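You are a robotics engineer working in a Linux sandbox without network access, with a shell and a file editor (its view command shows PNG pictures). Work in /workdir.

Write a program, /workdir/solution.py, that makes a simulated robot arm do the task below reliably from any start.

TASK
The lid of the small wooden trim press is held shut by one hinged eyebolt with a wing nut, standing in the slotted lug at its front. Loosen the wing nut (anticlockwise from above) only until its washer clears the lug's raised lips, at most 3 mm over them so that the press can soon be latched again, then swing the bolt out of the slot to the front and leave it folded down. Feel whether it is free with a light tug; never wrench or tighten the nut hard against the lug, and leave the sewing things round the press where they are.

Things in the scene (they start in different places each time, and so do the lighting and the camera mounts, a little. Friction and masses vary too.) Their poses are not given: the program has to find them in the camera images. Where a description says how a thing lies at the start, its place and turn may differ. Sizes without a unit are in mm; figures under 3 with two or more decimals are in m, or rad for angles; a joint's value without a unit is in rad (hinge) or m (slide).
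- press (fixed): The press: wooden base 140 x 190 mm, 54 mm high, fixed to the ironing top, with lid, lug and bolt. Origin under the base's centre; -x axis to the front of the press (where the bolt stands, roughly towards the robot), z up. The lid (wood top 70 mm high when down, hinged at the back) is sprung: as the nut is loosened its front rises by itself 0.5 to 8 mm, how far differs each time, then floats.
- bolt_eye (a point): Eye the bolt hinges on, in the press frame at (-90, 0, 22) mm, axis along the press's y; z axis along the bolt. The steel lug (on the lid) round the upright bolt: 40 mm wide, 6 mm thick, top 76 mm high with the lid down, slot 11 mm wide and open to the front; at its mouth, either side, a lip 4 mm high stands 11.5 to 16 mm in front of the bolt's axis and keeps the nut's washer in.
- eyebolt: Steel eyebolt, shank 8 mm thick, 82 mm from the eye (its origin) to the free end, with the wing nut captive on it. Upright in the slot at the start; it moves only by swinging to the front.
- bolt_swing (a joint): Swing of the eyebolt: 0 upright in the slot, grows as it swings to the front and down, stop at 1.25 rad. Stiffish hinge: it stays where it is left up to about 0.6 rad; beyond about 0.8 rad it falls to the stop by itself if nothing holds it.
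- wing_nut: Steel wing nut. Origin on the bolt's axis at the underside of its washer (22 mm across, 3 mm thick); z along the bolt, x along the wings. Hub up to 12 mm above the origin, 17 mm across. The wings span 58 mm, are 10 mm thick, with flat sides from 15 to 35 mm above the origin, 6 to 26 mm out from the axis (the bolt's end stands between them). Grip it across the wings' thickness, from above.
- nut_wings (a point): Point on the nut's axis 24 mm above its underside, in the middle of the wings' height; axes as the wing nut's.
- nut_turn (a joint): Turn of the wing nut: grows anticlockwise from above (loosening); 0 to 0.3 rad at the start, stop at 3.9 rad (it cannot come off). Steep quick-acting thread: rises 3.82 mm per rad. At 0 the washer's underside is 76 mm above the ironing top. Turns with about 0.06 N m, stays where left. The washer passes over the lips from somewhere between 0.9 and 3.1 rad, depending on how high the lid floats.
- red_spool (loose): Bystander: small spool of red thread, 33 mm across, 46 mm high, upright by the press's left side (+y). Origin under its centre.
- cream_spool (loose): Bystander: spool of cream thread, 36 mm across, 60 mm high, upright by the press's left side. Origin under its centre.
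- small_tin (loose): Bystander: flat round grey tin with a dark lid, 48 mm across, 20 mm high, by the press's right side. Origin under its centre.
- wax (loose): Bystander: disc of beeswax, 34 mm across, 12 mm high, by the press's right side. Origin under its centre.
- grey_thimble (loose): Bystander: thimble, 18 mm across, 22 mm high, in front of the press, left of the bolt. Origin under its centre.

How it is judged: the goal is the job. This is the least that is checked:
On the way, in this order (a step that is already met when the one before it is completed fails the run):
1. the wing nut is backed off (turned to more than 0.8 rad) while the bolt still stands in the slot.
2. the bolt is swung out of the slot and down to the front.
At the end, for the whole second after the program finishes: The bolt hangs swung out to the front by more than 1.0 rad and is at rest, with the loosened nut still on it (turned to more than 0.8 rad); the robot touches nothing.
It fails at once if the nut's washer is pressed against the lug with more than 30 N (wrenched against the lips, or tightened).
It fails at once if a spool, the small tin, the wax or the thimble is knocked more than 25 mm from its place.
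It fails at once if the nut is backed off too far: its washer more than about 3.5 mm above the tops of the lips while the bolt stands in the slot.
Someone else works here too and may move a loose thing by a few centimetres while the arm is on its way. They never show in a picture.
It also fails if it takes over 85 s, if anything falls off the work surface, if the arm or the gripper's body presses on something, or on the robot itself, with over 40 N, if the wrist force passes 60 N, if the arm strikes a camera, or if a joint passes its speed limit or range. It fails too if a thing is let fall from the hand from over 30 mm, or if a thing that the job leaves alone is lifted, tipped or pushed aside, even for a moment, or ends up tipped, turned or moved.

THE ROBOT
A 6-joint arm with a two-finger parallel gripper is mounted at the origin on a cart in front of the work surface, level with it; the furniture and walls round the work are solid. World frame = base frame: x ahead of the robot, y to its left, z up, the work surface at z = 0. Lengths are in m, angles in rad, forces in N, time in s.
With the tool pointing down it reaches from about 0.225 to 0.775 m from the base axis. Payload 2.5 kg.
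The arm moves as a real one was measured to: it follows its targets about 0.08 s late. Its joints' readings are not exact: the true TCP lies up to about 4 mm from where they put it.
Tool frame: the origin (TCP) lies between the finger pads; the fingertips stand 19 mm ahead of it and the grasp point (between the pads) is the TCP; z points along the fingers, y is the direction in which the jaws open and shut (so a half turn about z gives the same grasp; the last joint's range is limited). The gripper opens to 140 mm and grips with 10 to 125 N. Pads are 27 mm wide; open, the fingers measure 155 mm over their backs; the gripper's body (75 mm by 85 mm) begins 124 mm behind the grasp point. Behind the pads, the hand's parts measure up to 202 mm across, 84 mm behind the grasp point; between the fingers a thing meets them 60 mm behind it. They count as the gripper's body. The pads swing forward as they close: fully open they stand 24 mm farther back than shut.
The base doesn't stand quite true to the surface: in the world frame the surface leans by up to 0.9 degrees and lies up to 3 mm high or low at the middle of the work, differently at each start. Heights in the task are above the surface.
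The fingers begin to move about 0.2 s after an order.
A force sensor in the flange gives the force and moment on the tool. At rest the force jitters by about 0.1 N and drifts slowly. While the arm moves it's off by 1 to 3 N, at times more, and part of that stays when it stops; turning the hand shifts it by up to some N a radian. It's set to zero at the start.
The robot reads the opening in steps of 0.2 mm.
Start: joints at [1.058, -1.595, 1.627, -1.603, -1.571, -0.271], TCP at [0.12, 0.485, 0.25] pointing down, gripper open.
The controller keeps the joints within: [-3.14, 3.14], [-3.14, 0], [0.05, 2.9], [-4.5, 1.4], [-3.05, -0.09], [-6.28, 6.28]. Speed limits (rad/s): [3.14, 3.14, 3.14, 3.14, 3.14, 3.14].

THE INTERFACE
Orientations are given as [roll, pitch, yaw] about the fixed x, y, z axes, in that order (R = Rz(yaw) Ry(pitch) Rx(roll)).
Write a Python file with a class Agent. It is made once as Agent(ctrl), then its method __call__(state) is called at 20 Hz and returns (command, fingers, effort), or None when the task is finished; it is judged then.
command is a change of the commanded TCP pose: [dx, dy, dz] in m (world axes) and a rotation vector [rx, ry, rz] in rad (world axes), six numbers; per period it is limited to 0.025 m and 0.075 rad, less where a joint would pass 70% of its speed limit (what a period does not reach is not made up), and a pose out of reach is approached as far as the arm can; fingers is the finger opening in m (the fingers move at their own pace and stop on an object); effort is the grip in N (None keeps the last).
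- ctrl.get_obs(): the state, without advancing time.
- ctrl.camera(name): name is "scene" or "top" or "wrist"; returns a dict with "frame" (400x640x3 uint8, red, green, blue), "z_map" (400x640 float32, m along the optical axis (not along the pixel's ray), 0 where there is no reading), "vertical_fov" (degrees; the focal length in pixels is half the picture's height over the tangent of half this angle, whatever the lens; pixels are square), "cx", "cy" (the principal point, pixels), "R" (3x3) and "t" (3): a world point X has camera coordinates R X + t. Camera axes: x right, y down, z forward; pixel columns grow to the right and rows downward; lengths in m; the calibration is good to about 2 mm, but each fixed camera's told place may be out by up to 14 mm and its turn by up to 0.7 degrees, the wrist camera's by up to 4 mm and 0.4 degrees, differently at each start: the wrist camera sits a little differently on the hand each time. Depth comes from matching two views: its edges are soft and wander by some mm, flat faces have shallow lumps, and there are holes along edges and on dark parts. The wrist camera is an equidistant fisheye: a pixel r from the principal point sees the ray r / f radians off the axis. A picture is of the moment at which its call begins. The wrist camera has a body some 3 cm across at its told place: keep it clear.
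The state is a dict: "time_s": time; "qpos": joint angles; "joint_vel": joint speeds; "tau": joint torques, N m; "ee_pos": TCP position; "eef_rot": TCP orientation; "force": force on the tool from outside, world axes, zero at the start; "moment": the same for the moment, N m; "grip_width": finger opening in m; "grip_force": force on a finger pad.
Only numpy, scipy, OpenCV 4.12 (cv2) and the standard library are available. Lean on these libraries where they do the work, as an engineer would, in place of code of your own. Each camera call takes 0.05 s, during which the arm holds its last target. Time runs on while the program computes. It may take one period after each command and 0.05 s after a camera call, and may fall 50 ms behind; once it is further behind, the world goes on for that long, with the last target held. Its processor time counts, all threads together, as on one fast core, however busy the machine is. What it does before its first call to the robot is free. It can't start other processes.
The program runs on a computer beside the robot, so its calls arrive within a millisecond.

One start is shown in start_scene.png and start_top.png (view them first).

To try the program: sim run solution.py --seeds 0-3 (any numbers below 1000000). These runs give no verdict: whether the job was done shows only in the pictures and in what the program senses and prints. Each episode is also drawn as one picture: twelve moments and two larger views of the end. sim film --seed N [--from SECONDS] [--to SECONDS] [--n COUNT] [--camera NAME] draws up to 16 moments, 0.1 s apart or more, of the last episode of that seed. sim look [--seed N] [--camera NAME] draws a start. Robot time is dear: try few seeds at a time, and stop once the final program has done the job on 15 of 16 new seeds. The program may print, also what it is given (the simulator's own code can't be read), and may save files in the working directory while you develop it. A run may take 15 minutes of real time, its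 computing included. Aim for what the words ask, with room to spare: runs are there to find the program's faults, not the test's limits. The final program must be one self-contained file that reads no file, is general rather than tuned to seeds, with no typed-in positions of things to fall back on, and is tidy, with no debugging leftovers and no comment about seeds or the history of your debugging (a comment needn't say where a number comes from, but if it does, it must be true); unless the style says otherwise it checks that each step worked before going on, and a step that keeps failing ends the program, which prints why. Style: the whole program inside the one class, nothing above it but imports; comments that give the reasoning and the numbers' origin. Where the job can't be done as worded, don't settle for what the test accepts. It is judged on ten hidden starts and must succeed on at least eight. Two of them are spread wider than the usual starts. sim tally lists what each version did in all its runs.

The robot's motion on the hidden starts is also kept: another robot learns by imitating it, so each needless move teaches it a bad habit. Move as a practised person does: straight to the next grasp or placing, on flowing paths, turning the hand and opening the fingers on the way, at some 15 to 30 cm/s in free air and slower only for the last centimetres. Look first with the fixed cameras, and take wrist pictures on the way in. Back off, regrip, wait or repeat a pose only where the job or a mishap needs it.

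View /workdir/start_scene.png

View /workdir/start_top.png

```bash
cd /workdir; ls -la; sim --help; sim run --help; nproc; python3 -c "import matplotlib; print(1)"
```

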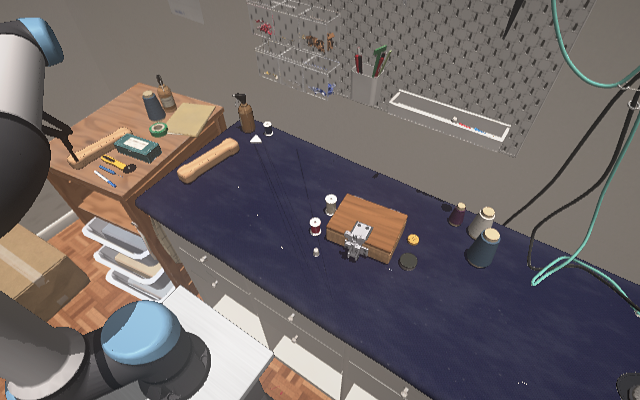

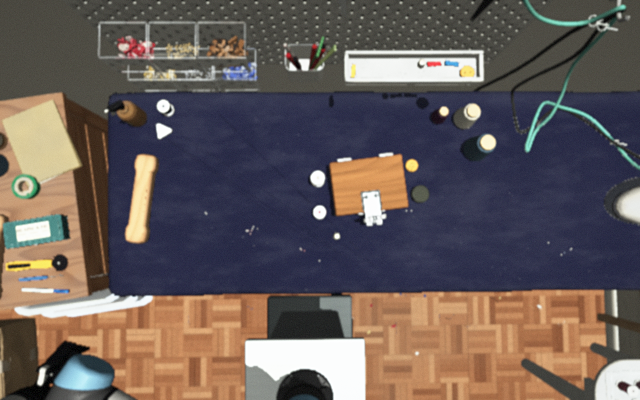

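```text
total 772
drwxr-xr-x  3 agent agent   4096 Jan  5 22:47 .
drwxr-xr-x 23 root  root    4096 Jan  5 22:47 ..
drwxr-xr-x  2 agent agent   4096 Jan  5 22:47 pics
-rw-r--r--  1 agent agent 366479 Jan  1  1970 start_scene.png
-rw-r--r--  1 agent agent 409552 Jan  1  1970 start_top.png
usage: sim [-h] {run,look,film,tally} ...

positional arguments:
  {run,look,film,tally}

options:
  -h, --help            show this help message and exit
usage: sim run [-h] [--seeds SEEDS] [--film] program

positional arguments:
  program

options:
  -h, --help     show this help message and exit
  --seeds SEEDS
  --film
4
Traceback (most recent call last):
  File "<string>", line 1, in <module>
    import matplotlib; print(1)
    ^^^^^^^^^^^^^^^^^
ModuleNotFoundError: No module named 'matplotlib'
```

```bash
cd /workdir; mkdir -p d; cat > probe0.py <<'E'
import numpy as np, pickle, time, os
class Agent:
    def __init__(s, ctrl):
        s.c=ctrl
    def __call__(s, st):
        d={n:s.c.camera(n) for n in ("scene","top","wrist")}
        d['st']=st
        print(st)
        for n in ("scene","top","wrist"):
            print(n,{k:v for k,v in d[n].items() if k not in('frame','z_map')}, -d[n]['R'].T@d[n]['t'])
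        fn='d/p0_%d.pkl'%time.time_ns(); print(fn, os.getcwd())
        pickle.dump(d,open(fn,'wb'))
        return None
E
sim run probe0.py --seeds 0-5; ls d pics; sim look --help; sim film --help
```

```text
seed 0: ran (1.45 s)
  peaks (forces smoothed over 0.04 s; joint_speed as a share of its limit): {'wrist_N': 0.03, 'joint_speed': 0.0}
  printed:
    {'time_s': 0.0, 'qpos': array([ 1.057692, -1.5945  ,  1.6272  , -1.6035  , -1.5708  , -0.271308]), 'joint_vel': array([ 0.00116185, -0.0006031 , -0.00241717, -0.00101352, -0.00176535,
           -0.00032712]), 'tau': array([ 5.42586882e-02, -2.28793136e+01, -2.36864573e+01, -2.68634236e+00,
           -6.11676618e-03,  2.12411368e-02]), 'ee_pos': array([0.11972491, 0.48546303, 0.25019886]), 'eef_rot': array([ 3.14158813e+00, -2.55445470e-06,  1.32900000e+00]), 'force': array([0., 0., 0.]), 'moment': array([-4.76335004e-05, -6.70218568e-04,  4.05422182e-04]), 'grip_force': 0.0, 'grip_width': 0.14007}
    scene {'vertical_fov': 57.74070476376702, 'cx': 323.5076323226486, 'cy': 204.2239756361958, 'R': array([[ 0.55439494, -0.83147681, -0.03595223],
           [-0.65151727, -0.40671511, -0.6403968 ],
           [ 0.51785277,  0.37845624, -0.76720231]]), 't': array([-0.3282666 ,  0.35892641,  0.82723991])} [-0.01255238 -0.44003937  0.85271377]
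    top {'vertical_fov': 42.194911499277055, 'cx': 327.45477356380337, 'cy': 200.76705823875835, 'R': array([[-0.00300065, -0.99996751, -0.00748113],
           [-0.99862093,  0.00338856, -0.05239035],
           [ 0.052414  ,  0.00731361, -0.99859866]]), 't': array([-0.02854593,  0.53903265,  1.37926117])} [ 0.46591104 -0.04045893  1.40535491]
    wrist {'vertical_fov': 65.70646984690485, 'cx': 317.72456971051986, 'cy': 201.22032475462362, 'R': array([[ 0.97136736, -0.23757758,  0.00153004],
           [-0.23255239, -0.94946358,  0.21080394],
           [-0.04862958, -0.20512388, -0.97752716]]), 't': array([0.00500272, 0.46104109, 0.56615652])} [0.12988868 0.55506248 0.45623644]
    d/p0_1799214184384232954.pkl /workdir
seed 1: ran (1.45 s)
  peaks (forces smoothed over 0.04 s; joint_speed as a share of its limit): {'wrist_N': 0.03, 'joint_speed': 0.0}
  printed:
    {'time_s': 0.0, 'qpos': array([ 1.057704, -1.5945  ,  1.6272  , -1.6035  , -1.5708  , -0.271296]), 'joint_vel': array([-0.0003866 ,  0.00047818, -0.00236078,  0.00045436,  0.0018179 ,
            0.00182547]), 'tau': array([ -0.30144975, -22.34549019, -23.69465019,  -2.70484958,
             0.04081607,   0.04943539]), 'ee_pos': array([0.11971908, 0.48546447, 0.25019886]), 'eef_rot': array([ 3.14158813e+00, -2.55450898e-06,  1.32900000e+00]), 'force': array([0., 0., 0.]), 'moment': array([0.00776821, 0.00517851, 0.00292715]), 'grip_force': 0.0, 'grip_width': 0.14007}
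    scene {'vertical_fov': 57.74070476376702, 'cx': 323.5076323226486, 'cy': 204.2239756361958, 'R': array([[ 0.5697812 , -0.82170893, -0.01199253],
           [-0.63414159, -0.43034466, -0.64239234],
           [ 0.5226986 ,  0.37362804, -0.7662821 ]]), 't': array([-0.33780509,  0.38299092,  0.79953158])} [ 0.01743142 -0.41148677  0.85464604]
    top {'vertical_fov': 42.194911499277055, 'cx': 327.45477356380337, 'cy': 200.76705823875835, 'R': array([[-0.01900743, -0.99981771,  0.00180737],
           [-0.99968482,  0.01897519, -0.01643789],
           [ 0.0164006 , -0.00211924, -0.99986326]]), 't': array([-0.02877844,  0.49612166,  1.38428252])} [ 0.47271523 -0.03525357  1.39230044]
    wrist {'vertical_fov': 65.70646984690485, 'cx': 317.72456971051986, 'cy': 201.22032475462362, 'R': array([[ 0.97136739, -0.23757747,  0.0015301 ],
           [-0.23255229, -0.94946359,  0.210804  ],
           [-0.04862951, -0.20512396, -0.97752715]]), 't': array([0.00499801, 0.46104072, 0.56615589])} [0.12989305 0.55506094 0.45623588]
    d/p0_1799214184631226611.pkl /workdir
seed 2: ran (1.45 s)
  peaks (forces smoothed over 0.04 s; joint_speed as a share of its limit): {'wrist_N': 0.03, 'joint_speed': 0.0}
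  printed:
    {'time_s': 0.0, 'qpos': array([ 1.057704, -1.5945  ,  1.6272  , -1.6035  , -1.5708  , -0.271296]), 'joint_vel': array([-0.00075356, -0.00095935,  0.00140517,  0.0008617 ,  0.00137318,
           -0.00178577]), 'tau': array([ 1.41607806e-01, -2.31343079e+01, -2.36795747e+01, -2.68117726e+00,
            1.53925516e-03, -3.82710720e-02]), 'ee_pos': array([0.11971908, 0.48546447, 0.25019886]), 'eef_rot': array([ 3.14158813e+00, -2.55450898e-06,  1.32900000e+00]), 'force': array([0., 0., 0.]), 'moment': array([-0.00011925,  0.00112855,  0.00085103]), 'grip_force': 0.0, 'grip_width': 0.14007}
    scene {'vertical_fov': 57.74070476376702, 'cx': 323.5076323226486, 'cy': 204.2239756361958, 'R': array([[ 0.57161477, -0.8204443 , -0.01130057],
           [-0.62942735, -0.42961217, -0.64749872],
           [ 0.52638178,  0.37723272, -0.76198274]]), 't': array([-0.33509751,  0.34778565,  0.82203701])} [-0.02225282 -0.43561515  0.84778198]
    top {'vertical_fov': 42.194911499277055, 'cx': 327.45477356380337, 'cy': 200.76705823875835, 'R': array([[-0.03065543, -0.9993849 , -0.01703131],
           [-0.99790282,  0.03157296, -0.0565076 ],
           [ 0.05701057,  0.01526333, -0.99825689]]), 't': array([-0.02461006,  0.52671607,  1.40175799])} [ 0.44494201 -0.0626204   1.4286589 ]
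    wrist {'vertical_fov': 65.70646984690485, 'cx': 317.72456971051986, 'cy': 201.22032475462362, 'R': array([[ 0.97136742, -0.23757733,  0.00153007],
           [-0.23255214, -0.9494636 ,  0.21080409],
           [-0.04862953, -0.20512405, -0.97752713]]), 't': array([0.00499398, 0.46104382, 0.56615542])} [0.12989761 0.55506288 0.45623472]
    d/p0_1799214185472230892.pkl /workdir
seed 3: ran (1.45 s)
  peaks (forces smoothed over 0.04 s; joint_speed as a share of its limit): {'wrist_N': 0.04, 'joint_speed': 0.0}
  printed:
    {'time_s': 0.0, 'qpos': array([ 1.057704, -1.5945  ,  1.6272  , -1.6035  , -1.570788, -0.271296]), 'joint_vel': array([-0.00086227,  0.0009333 , -0.00033094,  0.00215462, -0.00095972,
           -0.00073917]), 'tau': array([ 4.19716207e-01, -2.32415335e+01, -2.36883943e+01, -2.62030698e+00,
            5.25973106e-02, -7.55787122e-03]), 'ee_pos': array([0.11971568, 0.48546638, 0.25019886]), 'eef_rot': array([-3.14158562e+00, -5.77027209e-06,  1.32900000e+00]), 'force': array([0., 0., 0.]), 'moment': array([-0.00611548,  0.00095785,  0.00466199]), 'grip_force': 0.0, 'grip_width': 0.14007}
    scene {'vertical_fov': 57.74070476376702, 'cx': 323.5076323226486, 'cy': 204.2239756361958, 'R': array([[ 0.60977093, -0.79212794,  0.02669733],
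           [-0.58801991, -0.47472263, -0.65488244],
           [ 0.5314245 ,  0.38362971, -0.75525906]]), 't': array([-0.34036622,  0.34448354,  0.81036512])} [-0.02053927 -0.4169596   0.84671868]
    top {'vertical_fov': 42.194911499277055, 'cx': 327.45477356380337, 'cy': 200.76705823875835, 'R': array([[-0.01219695, -0.99992127, -0.00294633],
           [-0.99860492,  0.01233218, -0.05134319],
           [ 0.05137549,  0.00231599, -0.99867672]]), 't': array([-0.0442367 ,  0.51479332,  1.39490603])} [ 0.44187162 -0.05381233  1.41936098]
    wrist {'vertical_fov': 65.70646984690485, 'cx': 317.72456971051986, 'cy': 201.22032475462362, 'R': array([[ 0.97136741, -0.23757739,  0.00153012],
           [-0.23255221, -0.94946359,  0.21080407],
           [-0.04862949, -0.20512404, -0.97752714]]), 't': array([0.00500022, 0.4610407 , 0.56615623])} [0.12989087 0.55506154 0.45623617]
    d/p0_1799214184415240576.pkl /workdir
seed 4: ran (1.45 s)
  peaks (forces smoothed over 0.04 s; joint_speed as a share of its limit): {'wrist_N': 0.02, 'joint_speed': 0.0}
  printed:
    {'time_s': 0.0, 'qpos': array([ 1.057704, -1.5945  ,  1.6272  , -1.6035  , -1.5708  , -0.271296]), 'joint_vel': array([-0.00025263,  0.00056706, -0.00059594, -0.00120014, -0.00098667,
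            0.00060161]), 'tau': array([ -0.22846054, -22.44473605, -23.73614626,  -2.69280574,
            -0.05269349,  -0.0289433 ]), 'ee_pos': array([0.11971908, 0.48546447, 0.25019886]), 'eef_rot': array([ 3.14158813e+00, -2.55450898e-06,  1.32900000e+00]), 'force': array([0., 0., 0.]), 'moment': array([ 0.00108484, -0.00202901,  0.00949477]), 'grip_force': 0.0, 'grip_width': 0.14007}
    scene {'vertical_fov': 57.74070476376702, 'cx': 323.5076323226486, 'cy': 204.2239756361958, 'R': array([[ 0.5633429 , -0.82622123, -0.00180487],
           [-0.65243093, -0.44350494, -0.61452196],
           [ 0.50693062,  0.34736414, -0.78889765]]), 't': array([-0.33413964,  0.36923295,  0.83555946])} [ 0.00556352 -0.40256002  0.88546957]
    top {'vertical_fov': 42.194911499277055, 'cx': 327.45477356380337, 'cy': 200.76705823875835, 'R': array([[-0.03811852, -0.99923712,  0.00849412],
           [-0.99820685,  0.03768388, -0.04650808],
           [ 0.04615251, -0.01025171, -0.9988818 ]]), 't': array([-0.02947689,  0.5365354 ,  1.36460527])} [ 0.47146973 -0.0356836   1.38828298]
    wrist {'vertical_fov': 65.70646984690485, 'cx': 317.72456971051986, 'cy': 201.22032475462362, 'R': array([[ 0.97136747, -0.23757712,  0.00153002],
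           [-0.23255192, -0.94946363,  0.21080422],
           [-0.04862956, -0.20512417, -0.97752711]]), 't': array([0.00499713, 0.46104   , 0.5661558 ])} [0.12989359 0.55506015 0.45623582]
    d/p0_1799214189994577537.pkl /workdir
seed 5: ran (1.45 s)
  peaks (forces smoothed over 0.04 s; joint_speed as a share of its limit): {'wrist_N': 0.02, 'joint_speed': 0.0}
  printed:
    {'time_s': 0.0, 'qpos': array([ 1.057704, -1.5945  ,  1.6272  , -1.6035  , -1.5708  , -0.271308]), 'joint_vel': array([ 0.00064755,  0.00232004, -0.00119642, -0.00199524,  0.00084487,
           -0.00010778]), 'tau': array([  0.06411895, -23.3031032 , -23.74285833,  -2.63439448,
            -0.06719253,   0.02475665]), 'ee_pos': array([0.11971908, 0.48546447, 0.25019886]), 'eef_rot': array([ 3.14158813e+00, -2.55445470e-06,  1.32901200e+00]), 'force': array([0., 0., 0.]), 'moment': array([-0.00913768, -0.00321382, -0.00077957]), 'grip_force': 0.0, 'grip_width': 0.14007}
    scene {'vertical_fov': 57.74070476376702, 'cx': 323.5076323226486, 'cy': 204.2239756361958, 'R': array([[ 0.55088742, -0.83437404, -0.0185209 ],
           [-0.63101124, -0.40188985, -0.66355811],
           [ 0.54621229,  0.37723271, -0.74789546]]), 't': array([-0.32636372,  0.39481796,  0.7886057 ])} [-0.00182189 -0.41112395  0.84573473]
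    top {'vertical_fov': 42.194911499277055, 'cx': 327.45477356380337, 'cy': 200.76705823875835, 'R': array([[-0.02526575, -0.99962828, -0.01024391],
           [-0.99772487,  0.02585569, -0.06226216],
           [ 0.06250388,  0.00864751, -0.99800726]]), 't': array([-0.03331688,  0.52529714,  1.38671156])} [ 0.43658538 -0.05887802  1.41631304]
    wrist {'vertical_fov': 65.70646984690485, 'cx': 317.72456971051986, 'cy': 201.22032475462362, 'R': array([[ 0.97136742, -0.23757736,  0.00153007],
           [-0.23255217, -0.94946362,  0.210804  ],
           [-0.04862951, -0.20512396, -0.97752715]]), 't': array([0.00499706, 0.46104388, 0.56615585])} [0.12989466 0.55506371 0.45623518]
    d/p0_1799214189982826429.pkl /workdir
6 run
d:
p0_1799214184384232954.pkl
p0_1799214184415240576.pkl
p0_1799214184631226611.pkl
p0_1799214185472230892.pkl
p0_1799214189982826429.pkl
p0_1799214189994577537.pkl

pics:
usage: sim look [-h] [--seed SEED] [--camera CAMERA]

options:
  -h, --help       show this help message and exit
  --seed SEED
  --camera CAMERA
usage: sim film [-h] [--seed SEED] [--from START] [--to STOP] [--n N]
                [--camera CAMERA]

options:
  -h, --help       show this help message and exit
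  --seed SEED
  --from START
  --to STOP
  --n N
  --camera CAMERA
```

```bash
cd /workdir; cat > u.py <<'E'
import numpy as np, cv2, pickle, glob
def cloud(c, fish=False):
    z=c['z_map']; h,w=z.shape
    f=h/2/np.tan(np.radians(c['vertical_fov'])/2)
    u,v=np.meshgrid((np.arange(w)-c['cx'])/f,(np.arange(h)-c['cy'])/f)
    if fish:
        r=np.hypot(u,v)+1e-9; k=np.tan(r)/r; u,v=u*k,v*k
    P=np.dstack([u*z,v*z,z])
    return (P-c['t'])@c['R'], z>0
E
cat > v0.py <<'E'
from u import *
rows=[]
for fn in sorted(glob.glob('d/p0*')):
    d=pickle.load(open(fn,'rb')); r=[]
    for n in('top','scene'):
        P,ok=cloud(d[n]); hm=cv2.applyColorMap(np.clip((P[...,2]+.02)/.14*255,0,255).astype('u1'),cv2.COLORMAP_TURBO); hm[~ok]=0
        for im in (d[n]['frame'][...,::-1],hm):
            r.append(cv2.resize(im[120:290,220:460],None,fx=2,fy=2,interpolation=0))
    rows.append(np.hstack(r))
cv2.imwrite('a.png',np.vstack(rows))
cv2.imwrite('b.png',d['wrist']['frame'][...,::-1])
E
python3 v0.py
```

View /workdir/a.png

View /workdir/b.png

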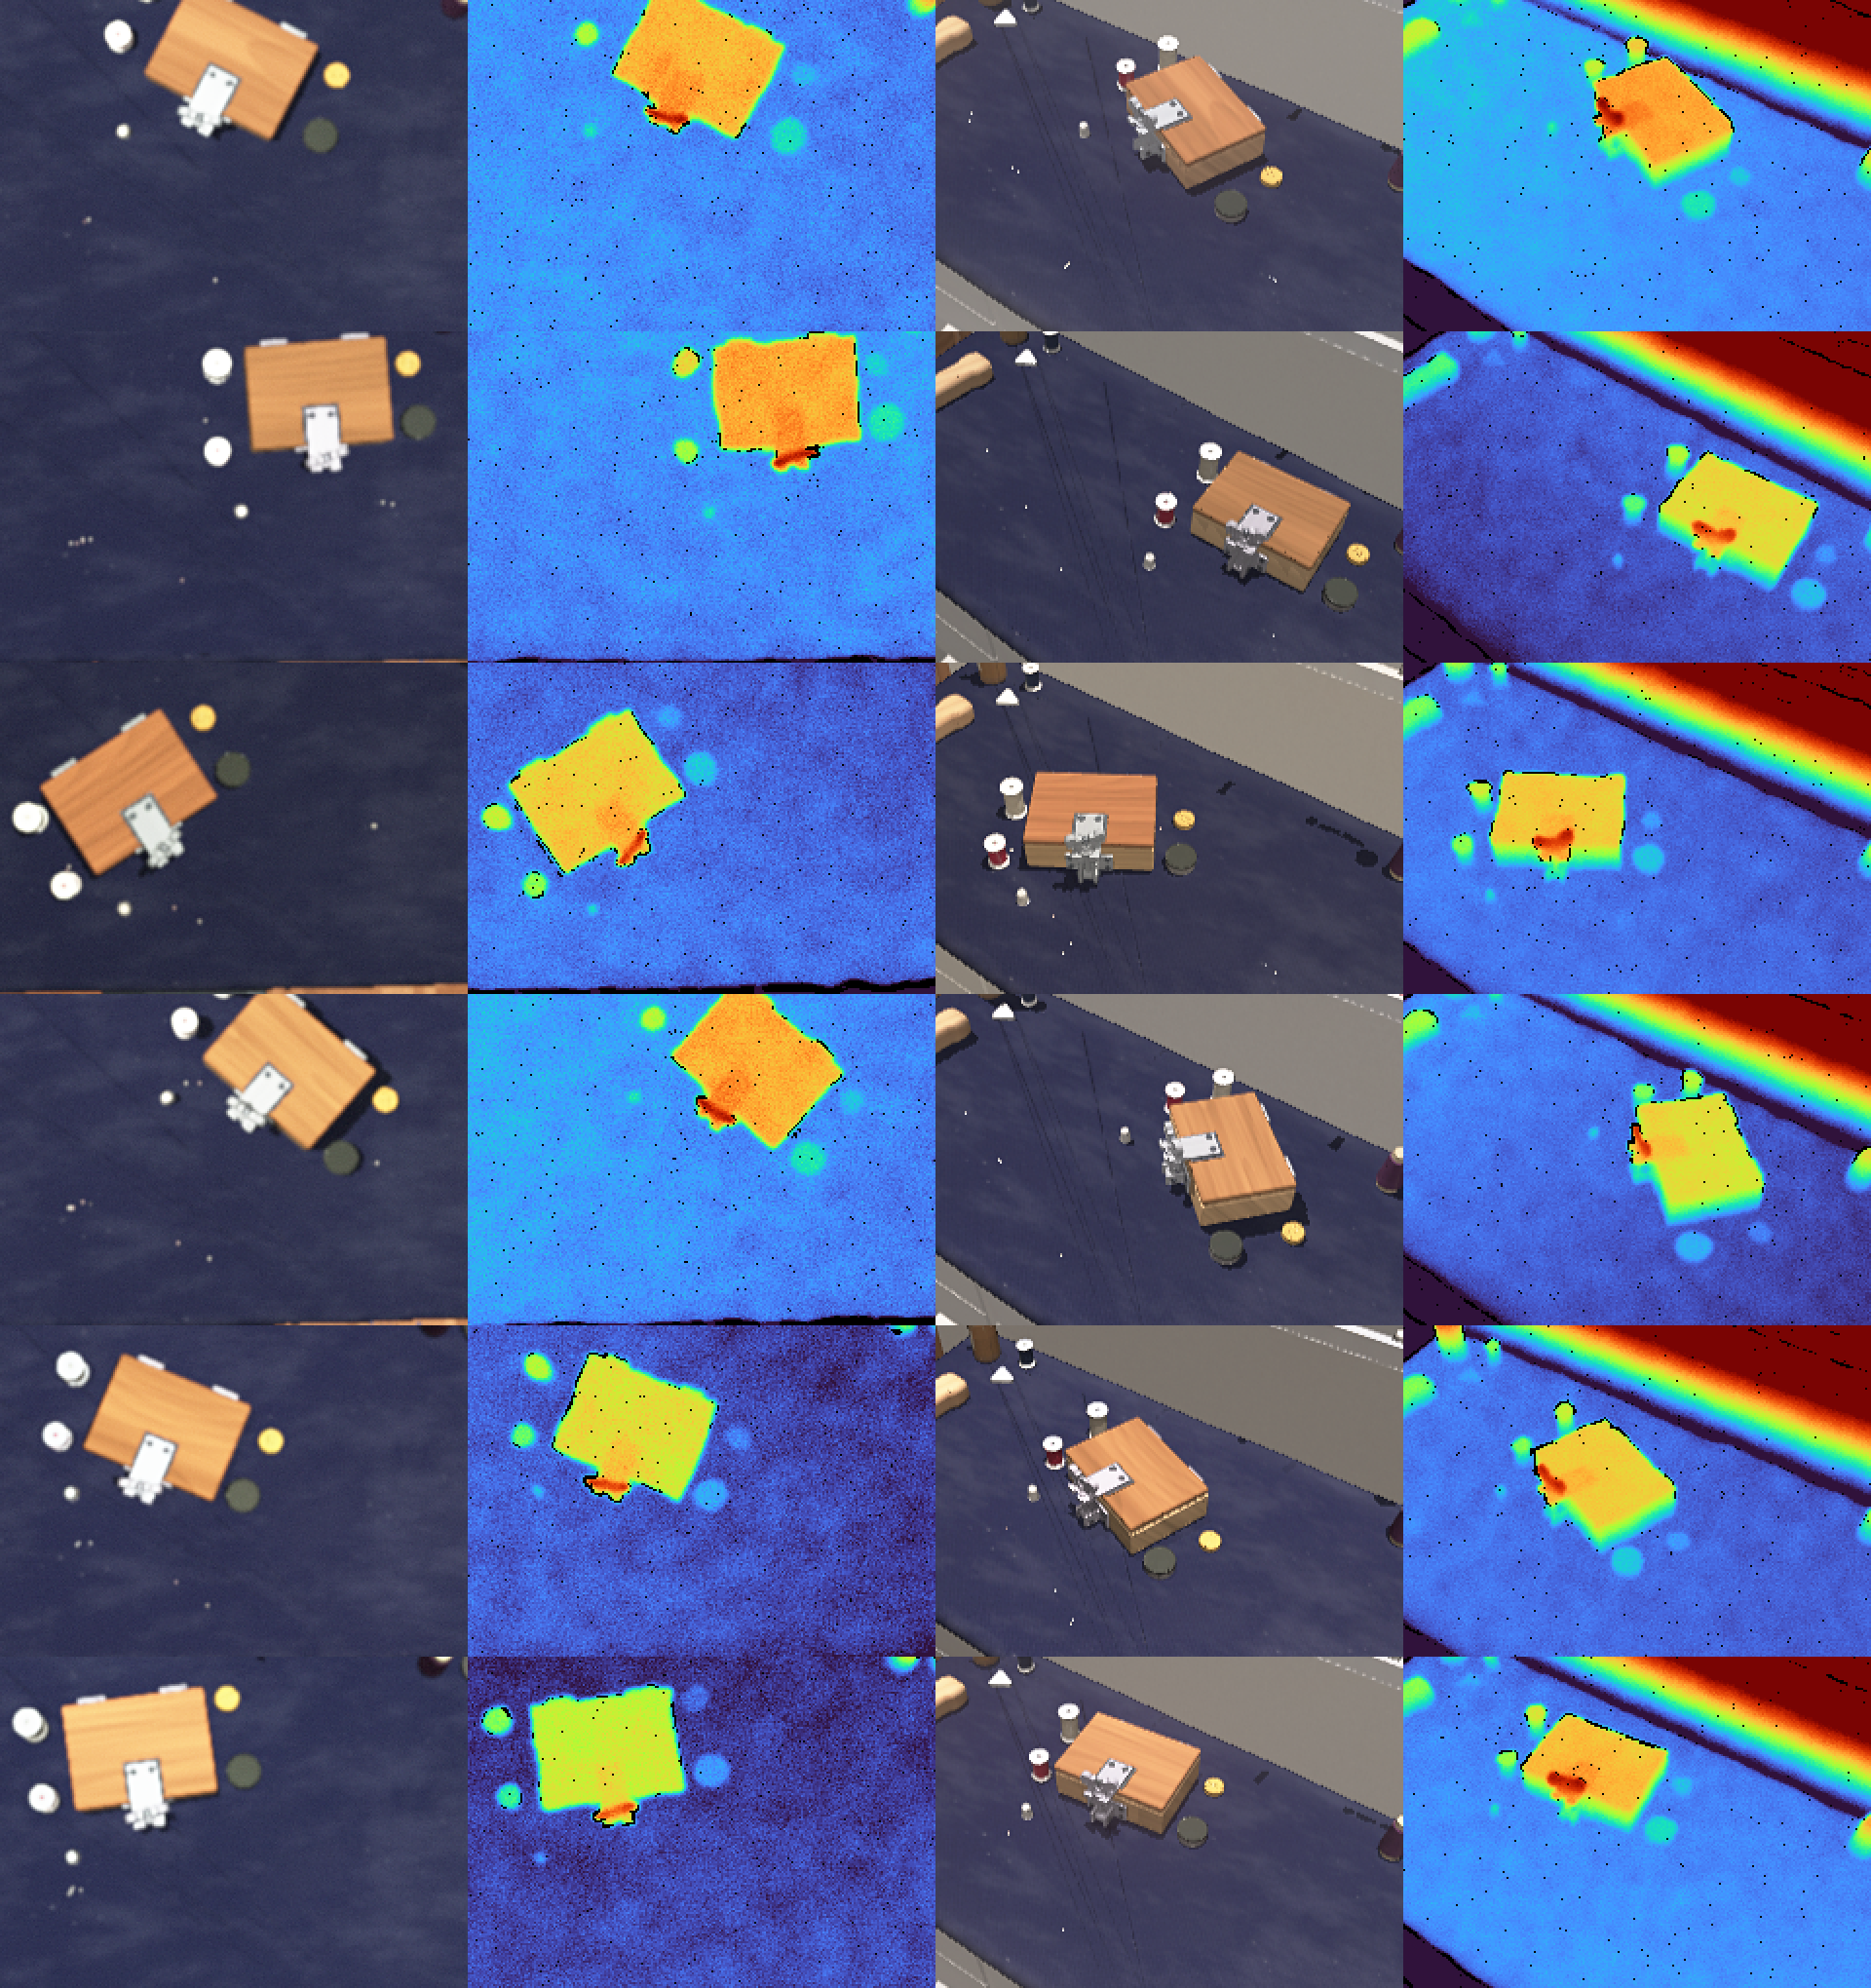

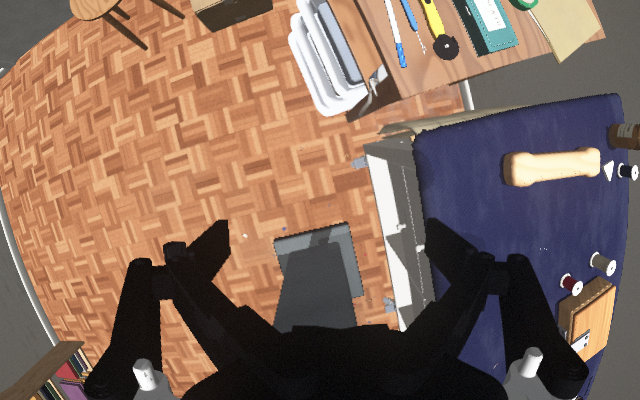

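```bash
cd /workdir; cat >> u.py <<'E'
def plane(P, tols):
    A=np.c_[P[:,:2],np.ones(len(P))]; c=np.array([0,0,np.median(P[:,2])])
    for t in tols:
        k=abs(A@c-P[:,2])<t; c=np.linalg.lstsq(A[k],P[k,2],rcond=None)[0]
    return c
def coarse(cam):
    P,ok=cloud(cam); P=P[ok]
    P=P[(P[:,0]>.25)&(P[:,0]<.9)&(abs(P[:,1])<.5)&(abs(P[:,2]-.05)<.1)]
    c=plane(P[abs(P[:,2])<.035][::10],(.02,.01,.005))
    h=P[:,2]-P[:,:2]@c[:2]-c[2]
    L=P[(h>.058)&(h<.085)]
    ij=((L[:,:2]-[.25,-.5])/.004).astype(int); g=np.zeros((164,251),'u1'); g[ij[:,0],ij[:,1]]=1
    g=cv2.morphologyEx(g,cv2.MORPH_CLOSE,np.ones((2,2),'u1'))
    g=cv2.morphologyEx(g,cv2.MORPH_OPEN,cv2.getStructuringElement(cv2.MORPH_ELLIPSE,(19,19)))
    n,lab=cv2.connectedComponents(g)
    for k in range(1,n):
        Q=L[lab[ij[:,0],ij[:,1]]==k,:2]
        ctr,(a,b),ang=cv2.minAreaRect((Q*1000).astype('f4')); ang=np.radians(ang)
        if a>b: a,b,ang=b,a,ang+np.pi/2
        ang=(ang+np.pi/2)%np.pi-np.pi/2
        ctr=np.array(ctr)/1000; e=ctr-.09*np.array([np.cos(ang),np.sin(ang)])
        W=P[(h>.092)&(np.hypot(*(P[:,:2]-e).T)<.045)]
        print(ctr,a,b,ang,e,len(W),W.mean(0),c)
    return W.mean(0)[:2],ang
E
cat > t.py <<'E'
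from u import *
np.set_printoptions(precision=4,suppress=True,linewidth=200)
for fn in sorted(glob.glob('d/p0*')):
    d=pickle.load(open(fn,'rb'))
    for n in('top','scene'): coarse(d[n])
E
python3 t.py
(cat u.py; cat <<'E'
from scipy.spatial.transform import Rotation as Ro
import time
class Agent:
    def __init__(s, ctrl):
        s.c=ctrl; s.g=s.run()
    def __call__(s, st):
        s.st=st; return next(s.g,None)
    def go(s,p,R,T,w):
        n=int(T*20); d=np.r_[p-s.p,(R*s.R.inv()).as_rotvec()]; f=lambda u:u*u*(3-2*u)
        for i in range(n): yield d*(f((i+1)/n)-f(i/n)),w,20
        s.p,s.R=p,R
        for i in range(6): yield np.zeros(6),w,20
    def run(s):
        s.p=s.st['ee_pos']; s.R=Ro.from_euler('xyz',s.st['eef_rot'])
        e,a=coarse(s.c.camera('top')); out=[]
        D=lambda y:Ro.from_euler('xyz',[np.pi,0,y])
        for z,y,T in((.22,0,3),(.17,0,.7),(.14,0,.7),(.14,1.5,1.8),(.14,3,1.8)):
            yield from s.go(np.r_[e,z],D(a+np.pi/2+.15+y),T,.05)
            out.append((s.c.camera('wrist'),s.c.camera('wrist'),s.st)); print(s.st['force'],s.st['moment'],s.st['ee_pos']-s.p)
        pickle.dump((e,a,out),open('d/p1_%.3f.pkl'%a,'wb'))
E
) > probe1.py; sim run probe1.py --seeds 0-2
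```

```text
[ 0.6665 -0.0554] 151.99757385253906 183.7217559814453 -0.5125190933571879 [ 0.5881 -0.0112] 68 [ 0.5876 -0.0195  0.1056] [-0.0032  0.0087  0.0067]
[ 0.6571 -0.0607] 142.80105590820312 195.3514404296875 -0.43651447321714354 [ 0.5755 -0.0227] 87 [ 0.5748 -0.0241  0.1102] [-0.0049  0.0172  0.0123]
[ 0.6376 -0.1958] 151.77415466308594 187.41879272460938 0.05865220316876574 [ 0.5477 -0.201 ] 69 [ 0.5501 -0.201   0.1063] [ 0.0111 -0.0032 -0.0007]
[ 0.6429 -0.1808] 142.5214385986328 190.57669067382812 0.04918592217267337 [ 0.553  -0.1852] 132 [ 0.5502 -0.1883  0.0943] [ 0.0201 -0.0007 -0.0181]
[0.5348 0.0692] 149.30267333984375 183.28857421875 0.5413034705251456 [0.4577 0.0228] 64 [0.4616 0.02   0.098 ] [-0.0148  0.0078  0.0056]
[0.5517 0.0536] 135.6898651123047 185.7034912109375 0.5447927108958539 [0.4748 0.0069] 113 [0.4742 0.001  0.1008] [-0.0083  0.0056  0.003 ]
[ 0.6394 -0.1489] 157.22496032714844 182.90000915527344 -0.7416093369109023 [ 0.5731 -0.0881] 71 [ 0.5725 -0.0942  0.1064] [0.0062 0.0148 0.0042]
[ 0.6191 -0.1425] 142.96151733398438 184.1657257080078 -0.7320390677966206 [ 0.5522 -0.0823] 61 [ 0.5505 -0.0888  0.0966] [ 0.0049  0.0207 -0.0059]
[0.6008 0.012 ] 151.25685119628906 185.14646911621094 -0.414014623589555 [0.5184 0.0482] 81 [0.52   0.0435 0.0949] [-0.0025  0.0137 -0.0056]
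[0.6    0.0115] 141.41172790527344 188.7371368408203 -0.4330572906480574 [0.5183 0.0493] 88 [0.5179 0.0427 0.1002] [-0.0016  0.0075 -0.0012]
[0.6238 0.0444] 148.22792053222656 183.49856567382812 0.07509983612682469 [0.5341 0.0376] 84 [0.54   0.0299 0.0891] [-0.0132 -0.0006 -0.0045]
[0.6308 0.0399] 134.9772491455078 192.48805236816406 -0.02155163112146674 [0.5408 0.0418] 112 [0.5346 0.0291 0.1059] [-0.0125 -0.0036  0.0112]
seed 0: ran (11.35 s)
  peaks (forces smoothed over 0.04 s; joint_speed as a share of its limit): {'wrist_N': 0.68, 'joint_speed': 0.39}
  printed:
    [ 0.66500507 -0.0564507 ] 156.24234008789062 184.1013641357422 -0.46467820069305876 [ 0.58454814 -0.01611854] 76 [ 0.58731222 -0.01866329  0.10547276] [-0.00339929  0.00902039  0.00679743]
    [ 0.85791877  0.0849785  -0.2076171 ] [ 0.00392294 -0.02152807 -0.00953036] [-4.25091312e-06 -3.69211746e-06 -1.57909327e-05]
    [ 0.63473628  0.28717422 -0.29553049] [ 0.00188262 -0.00675826 -0.00068389] [-6.78228206e-06 -3.01372901e-06 -1.04295123e-05]
    [ 0.43838684 -0.14297337  0.24208992] [0.00765871 0.01134051 0.00244044] [-8.02490097e-06  4.42694937e-06 -8.73912219e-06]
    [-9.17838649 -5.26673702 -0.45381154] [-0.1815343   0.31258945 -0.0305321 ] [-4.25935572e-06  3.41785909e-06 -7.53917805e-06]
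    [ -5.03653698 -16.42501758   0.19003223] [-0.56731715  0.18528704 -0.15019653] [-6.74916014e-06  8.12101985e-06 -1.87369880e-06]
seed 1: ran (11.35 s)
  peaks (forces smoothed over 0.04 s; joint_speed as a share of its limit): {'wrist_N': 0.62, 'joint_speed': 0.39}
  printed:
    [0.5336936  0.06996763] 148.28773498535156 186.78396606445312 0.5495893969142229 [0.45694709 0.02295729] 58 [0.46098712 0.02079174 0.09807012] [-0.01508025  0.00811164  0.00589286]
    [2.19133389 4.97156623 0.34162642] [ 0.03336048  0.00570359 -0.06348641] [ 4.30936963e-06 -1.30394247e-06 -7.14052198e-06]
    [ 1.98014444  4.79269274 -0.04927462] [ 0.02484278  0.00739631 -0.06423371] [ 1.82674888e-06  7.74080134e-07 -7.55410631e-06]
    [2.2618788  5.23005309 0.63100533] [ 0.04258879  0.01598346 -0.07082856] [-9.51089866e-07  5.50506556e-06 -8.04543690e-06]
    [-3.32649194 10.17573211  0.49834117] [ 0.05510221  0.0273963  -0.18403754] [ 2.38074885e-06 -4.83540485e-06 -1.54661355e-06]
    [-9.02416064  5.70213903  0.6628413 ] [ 0.01782315  0.06518288 -0.12330433] [ 1.86377360e-06  7.64643837e-07 -6.84550182e-06]
seed 2: ran (11.35 s)
  peaks (forces smoothed over 0.04 s; joint_speed as a share of its limit): {'wrist_N': 0.72, 'joint_speed': 0.39}
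  printed:
    [ 0.63983734 -0.14888937] 151.65049743652344 182.04428100585938 -0.7331775691626294 [ 0.5729627 -0.0886583] 72 [ 0.57387719 -0.09480513  0.10644682] [0.00604936 0.01483441 0.00431562]
    [-0.13831607 -1.18368897  0.21702163] [ 0.00535929  0.00805211 -0.0044033 ] [ 2.18560694e-06 -1.24006548e-05 -1.31425701e-05]
    [-0.22975531 -0.71835434  0.82305113] [ 0.00400881  0.0081916  -0.02473194] [-8.71749072e-08  3.27499446e-06 -1.23909423e-05]
    [-0.71973478 -0.99714389  0.30946859] [ 0.00716672  0.0096156  -0.01702822] [-7.13502923e-07  3.53698598e-06 -9.84865417e-06]
    [-0.73888674  2.09736426 -0.18430112] [-0.01989359  0.01467283  0.0245987 ] [-9.20505094e-08  1.40346226e-07 -3.05653875e-06]
    [-3.02290828  2.68116913  0.32543241] [-0.01089776 -0.01188033  0.00873212] [-1.59647166e-06 -3.45606548e-06 -3.05654782e-06]
seed 0 drawn, picture: /workdir/pics/film_9_0.png
seed 1 drawn, picture: /workdir/pics/film_9_1.png
seed 2 drawn, picture: /workdir/pics/film_9_2.png
3 run
```

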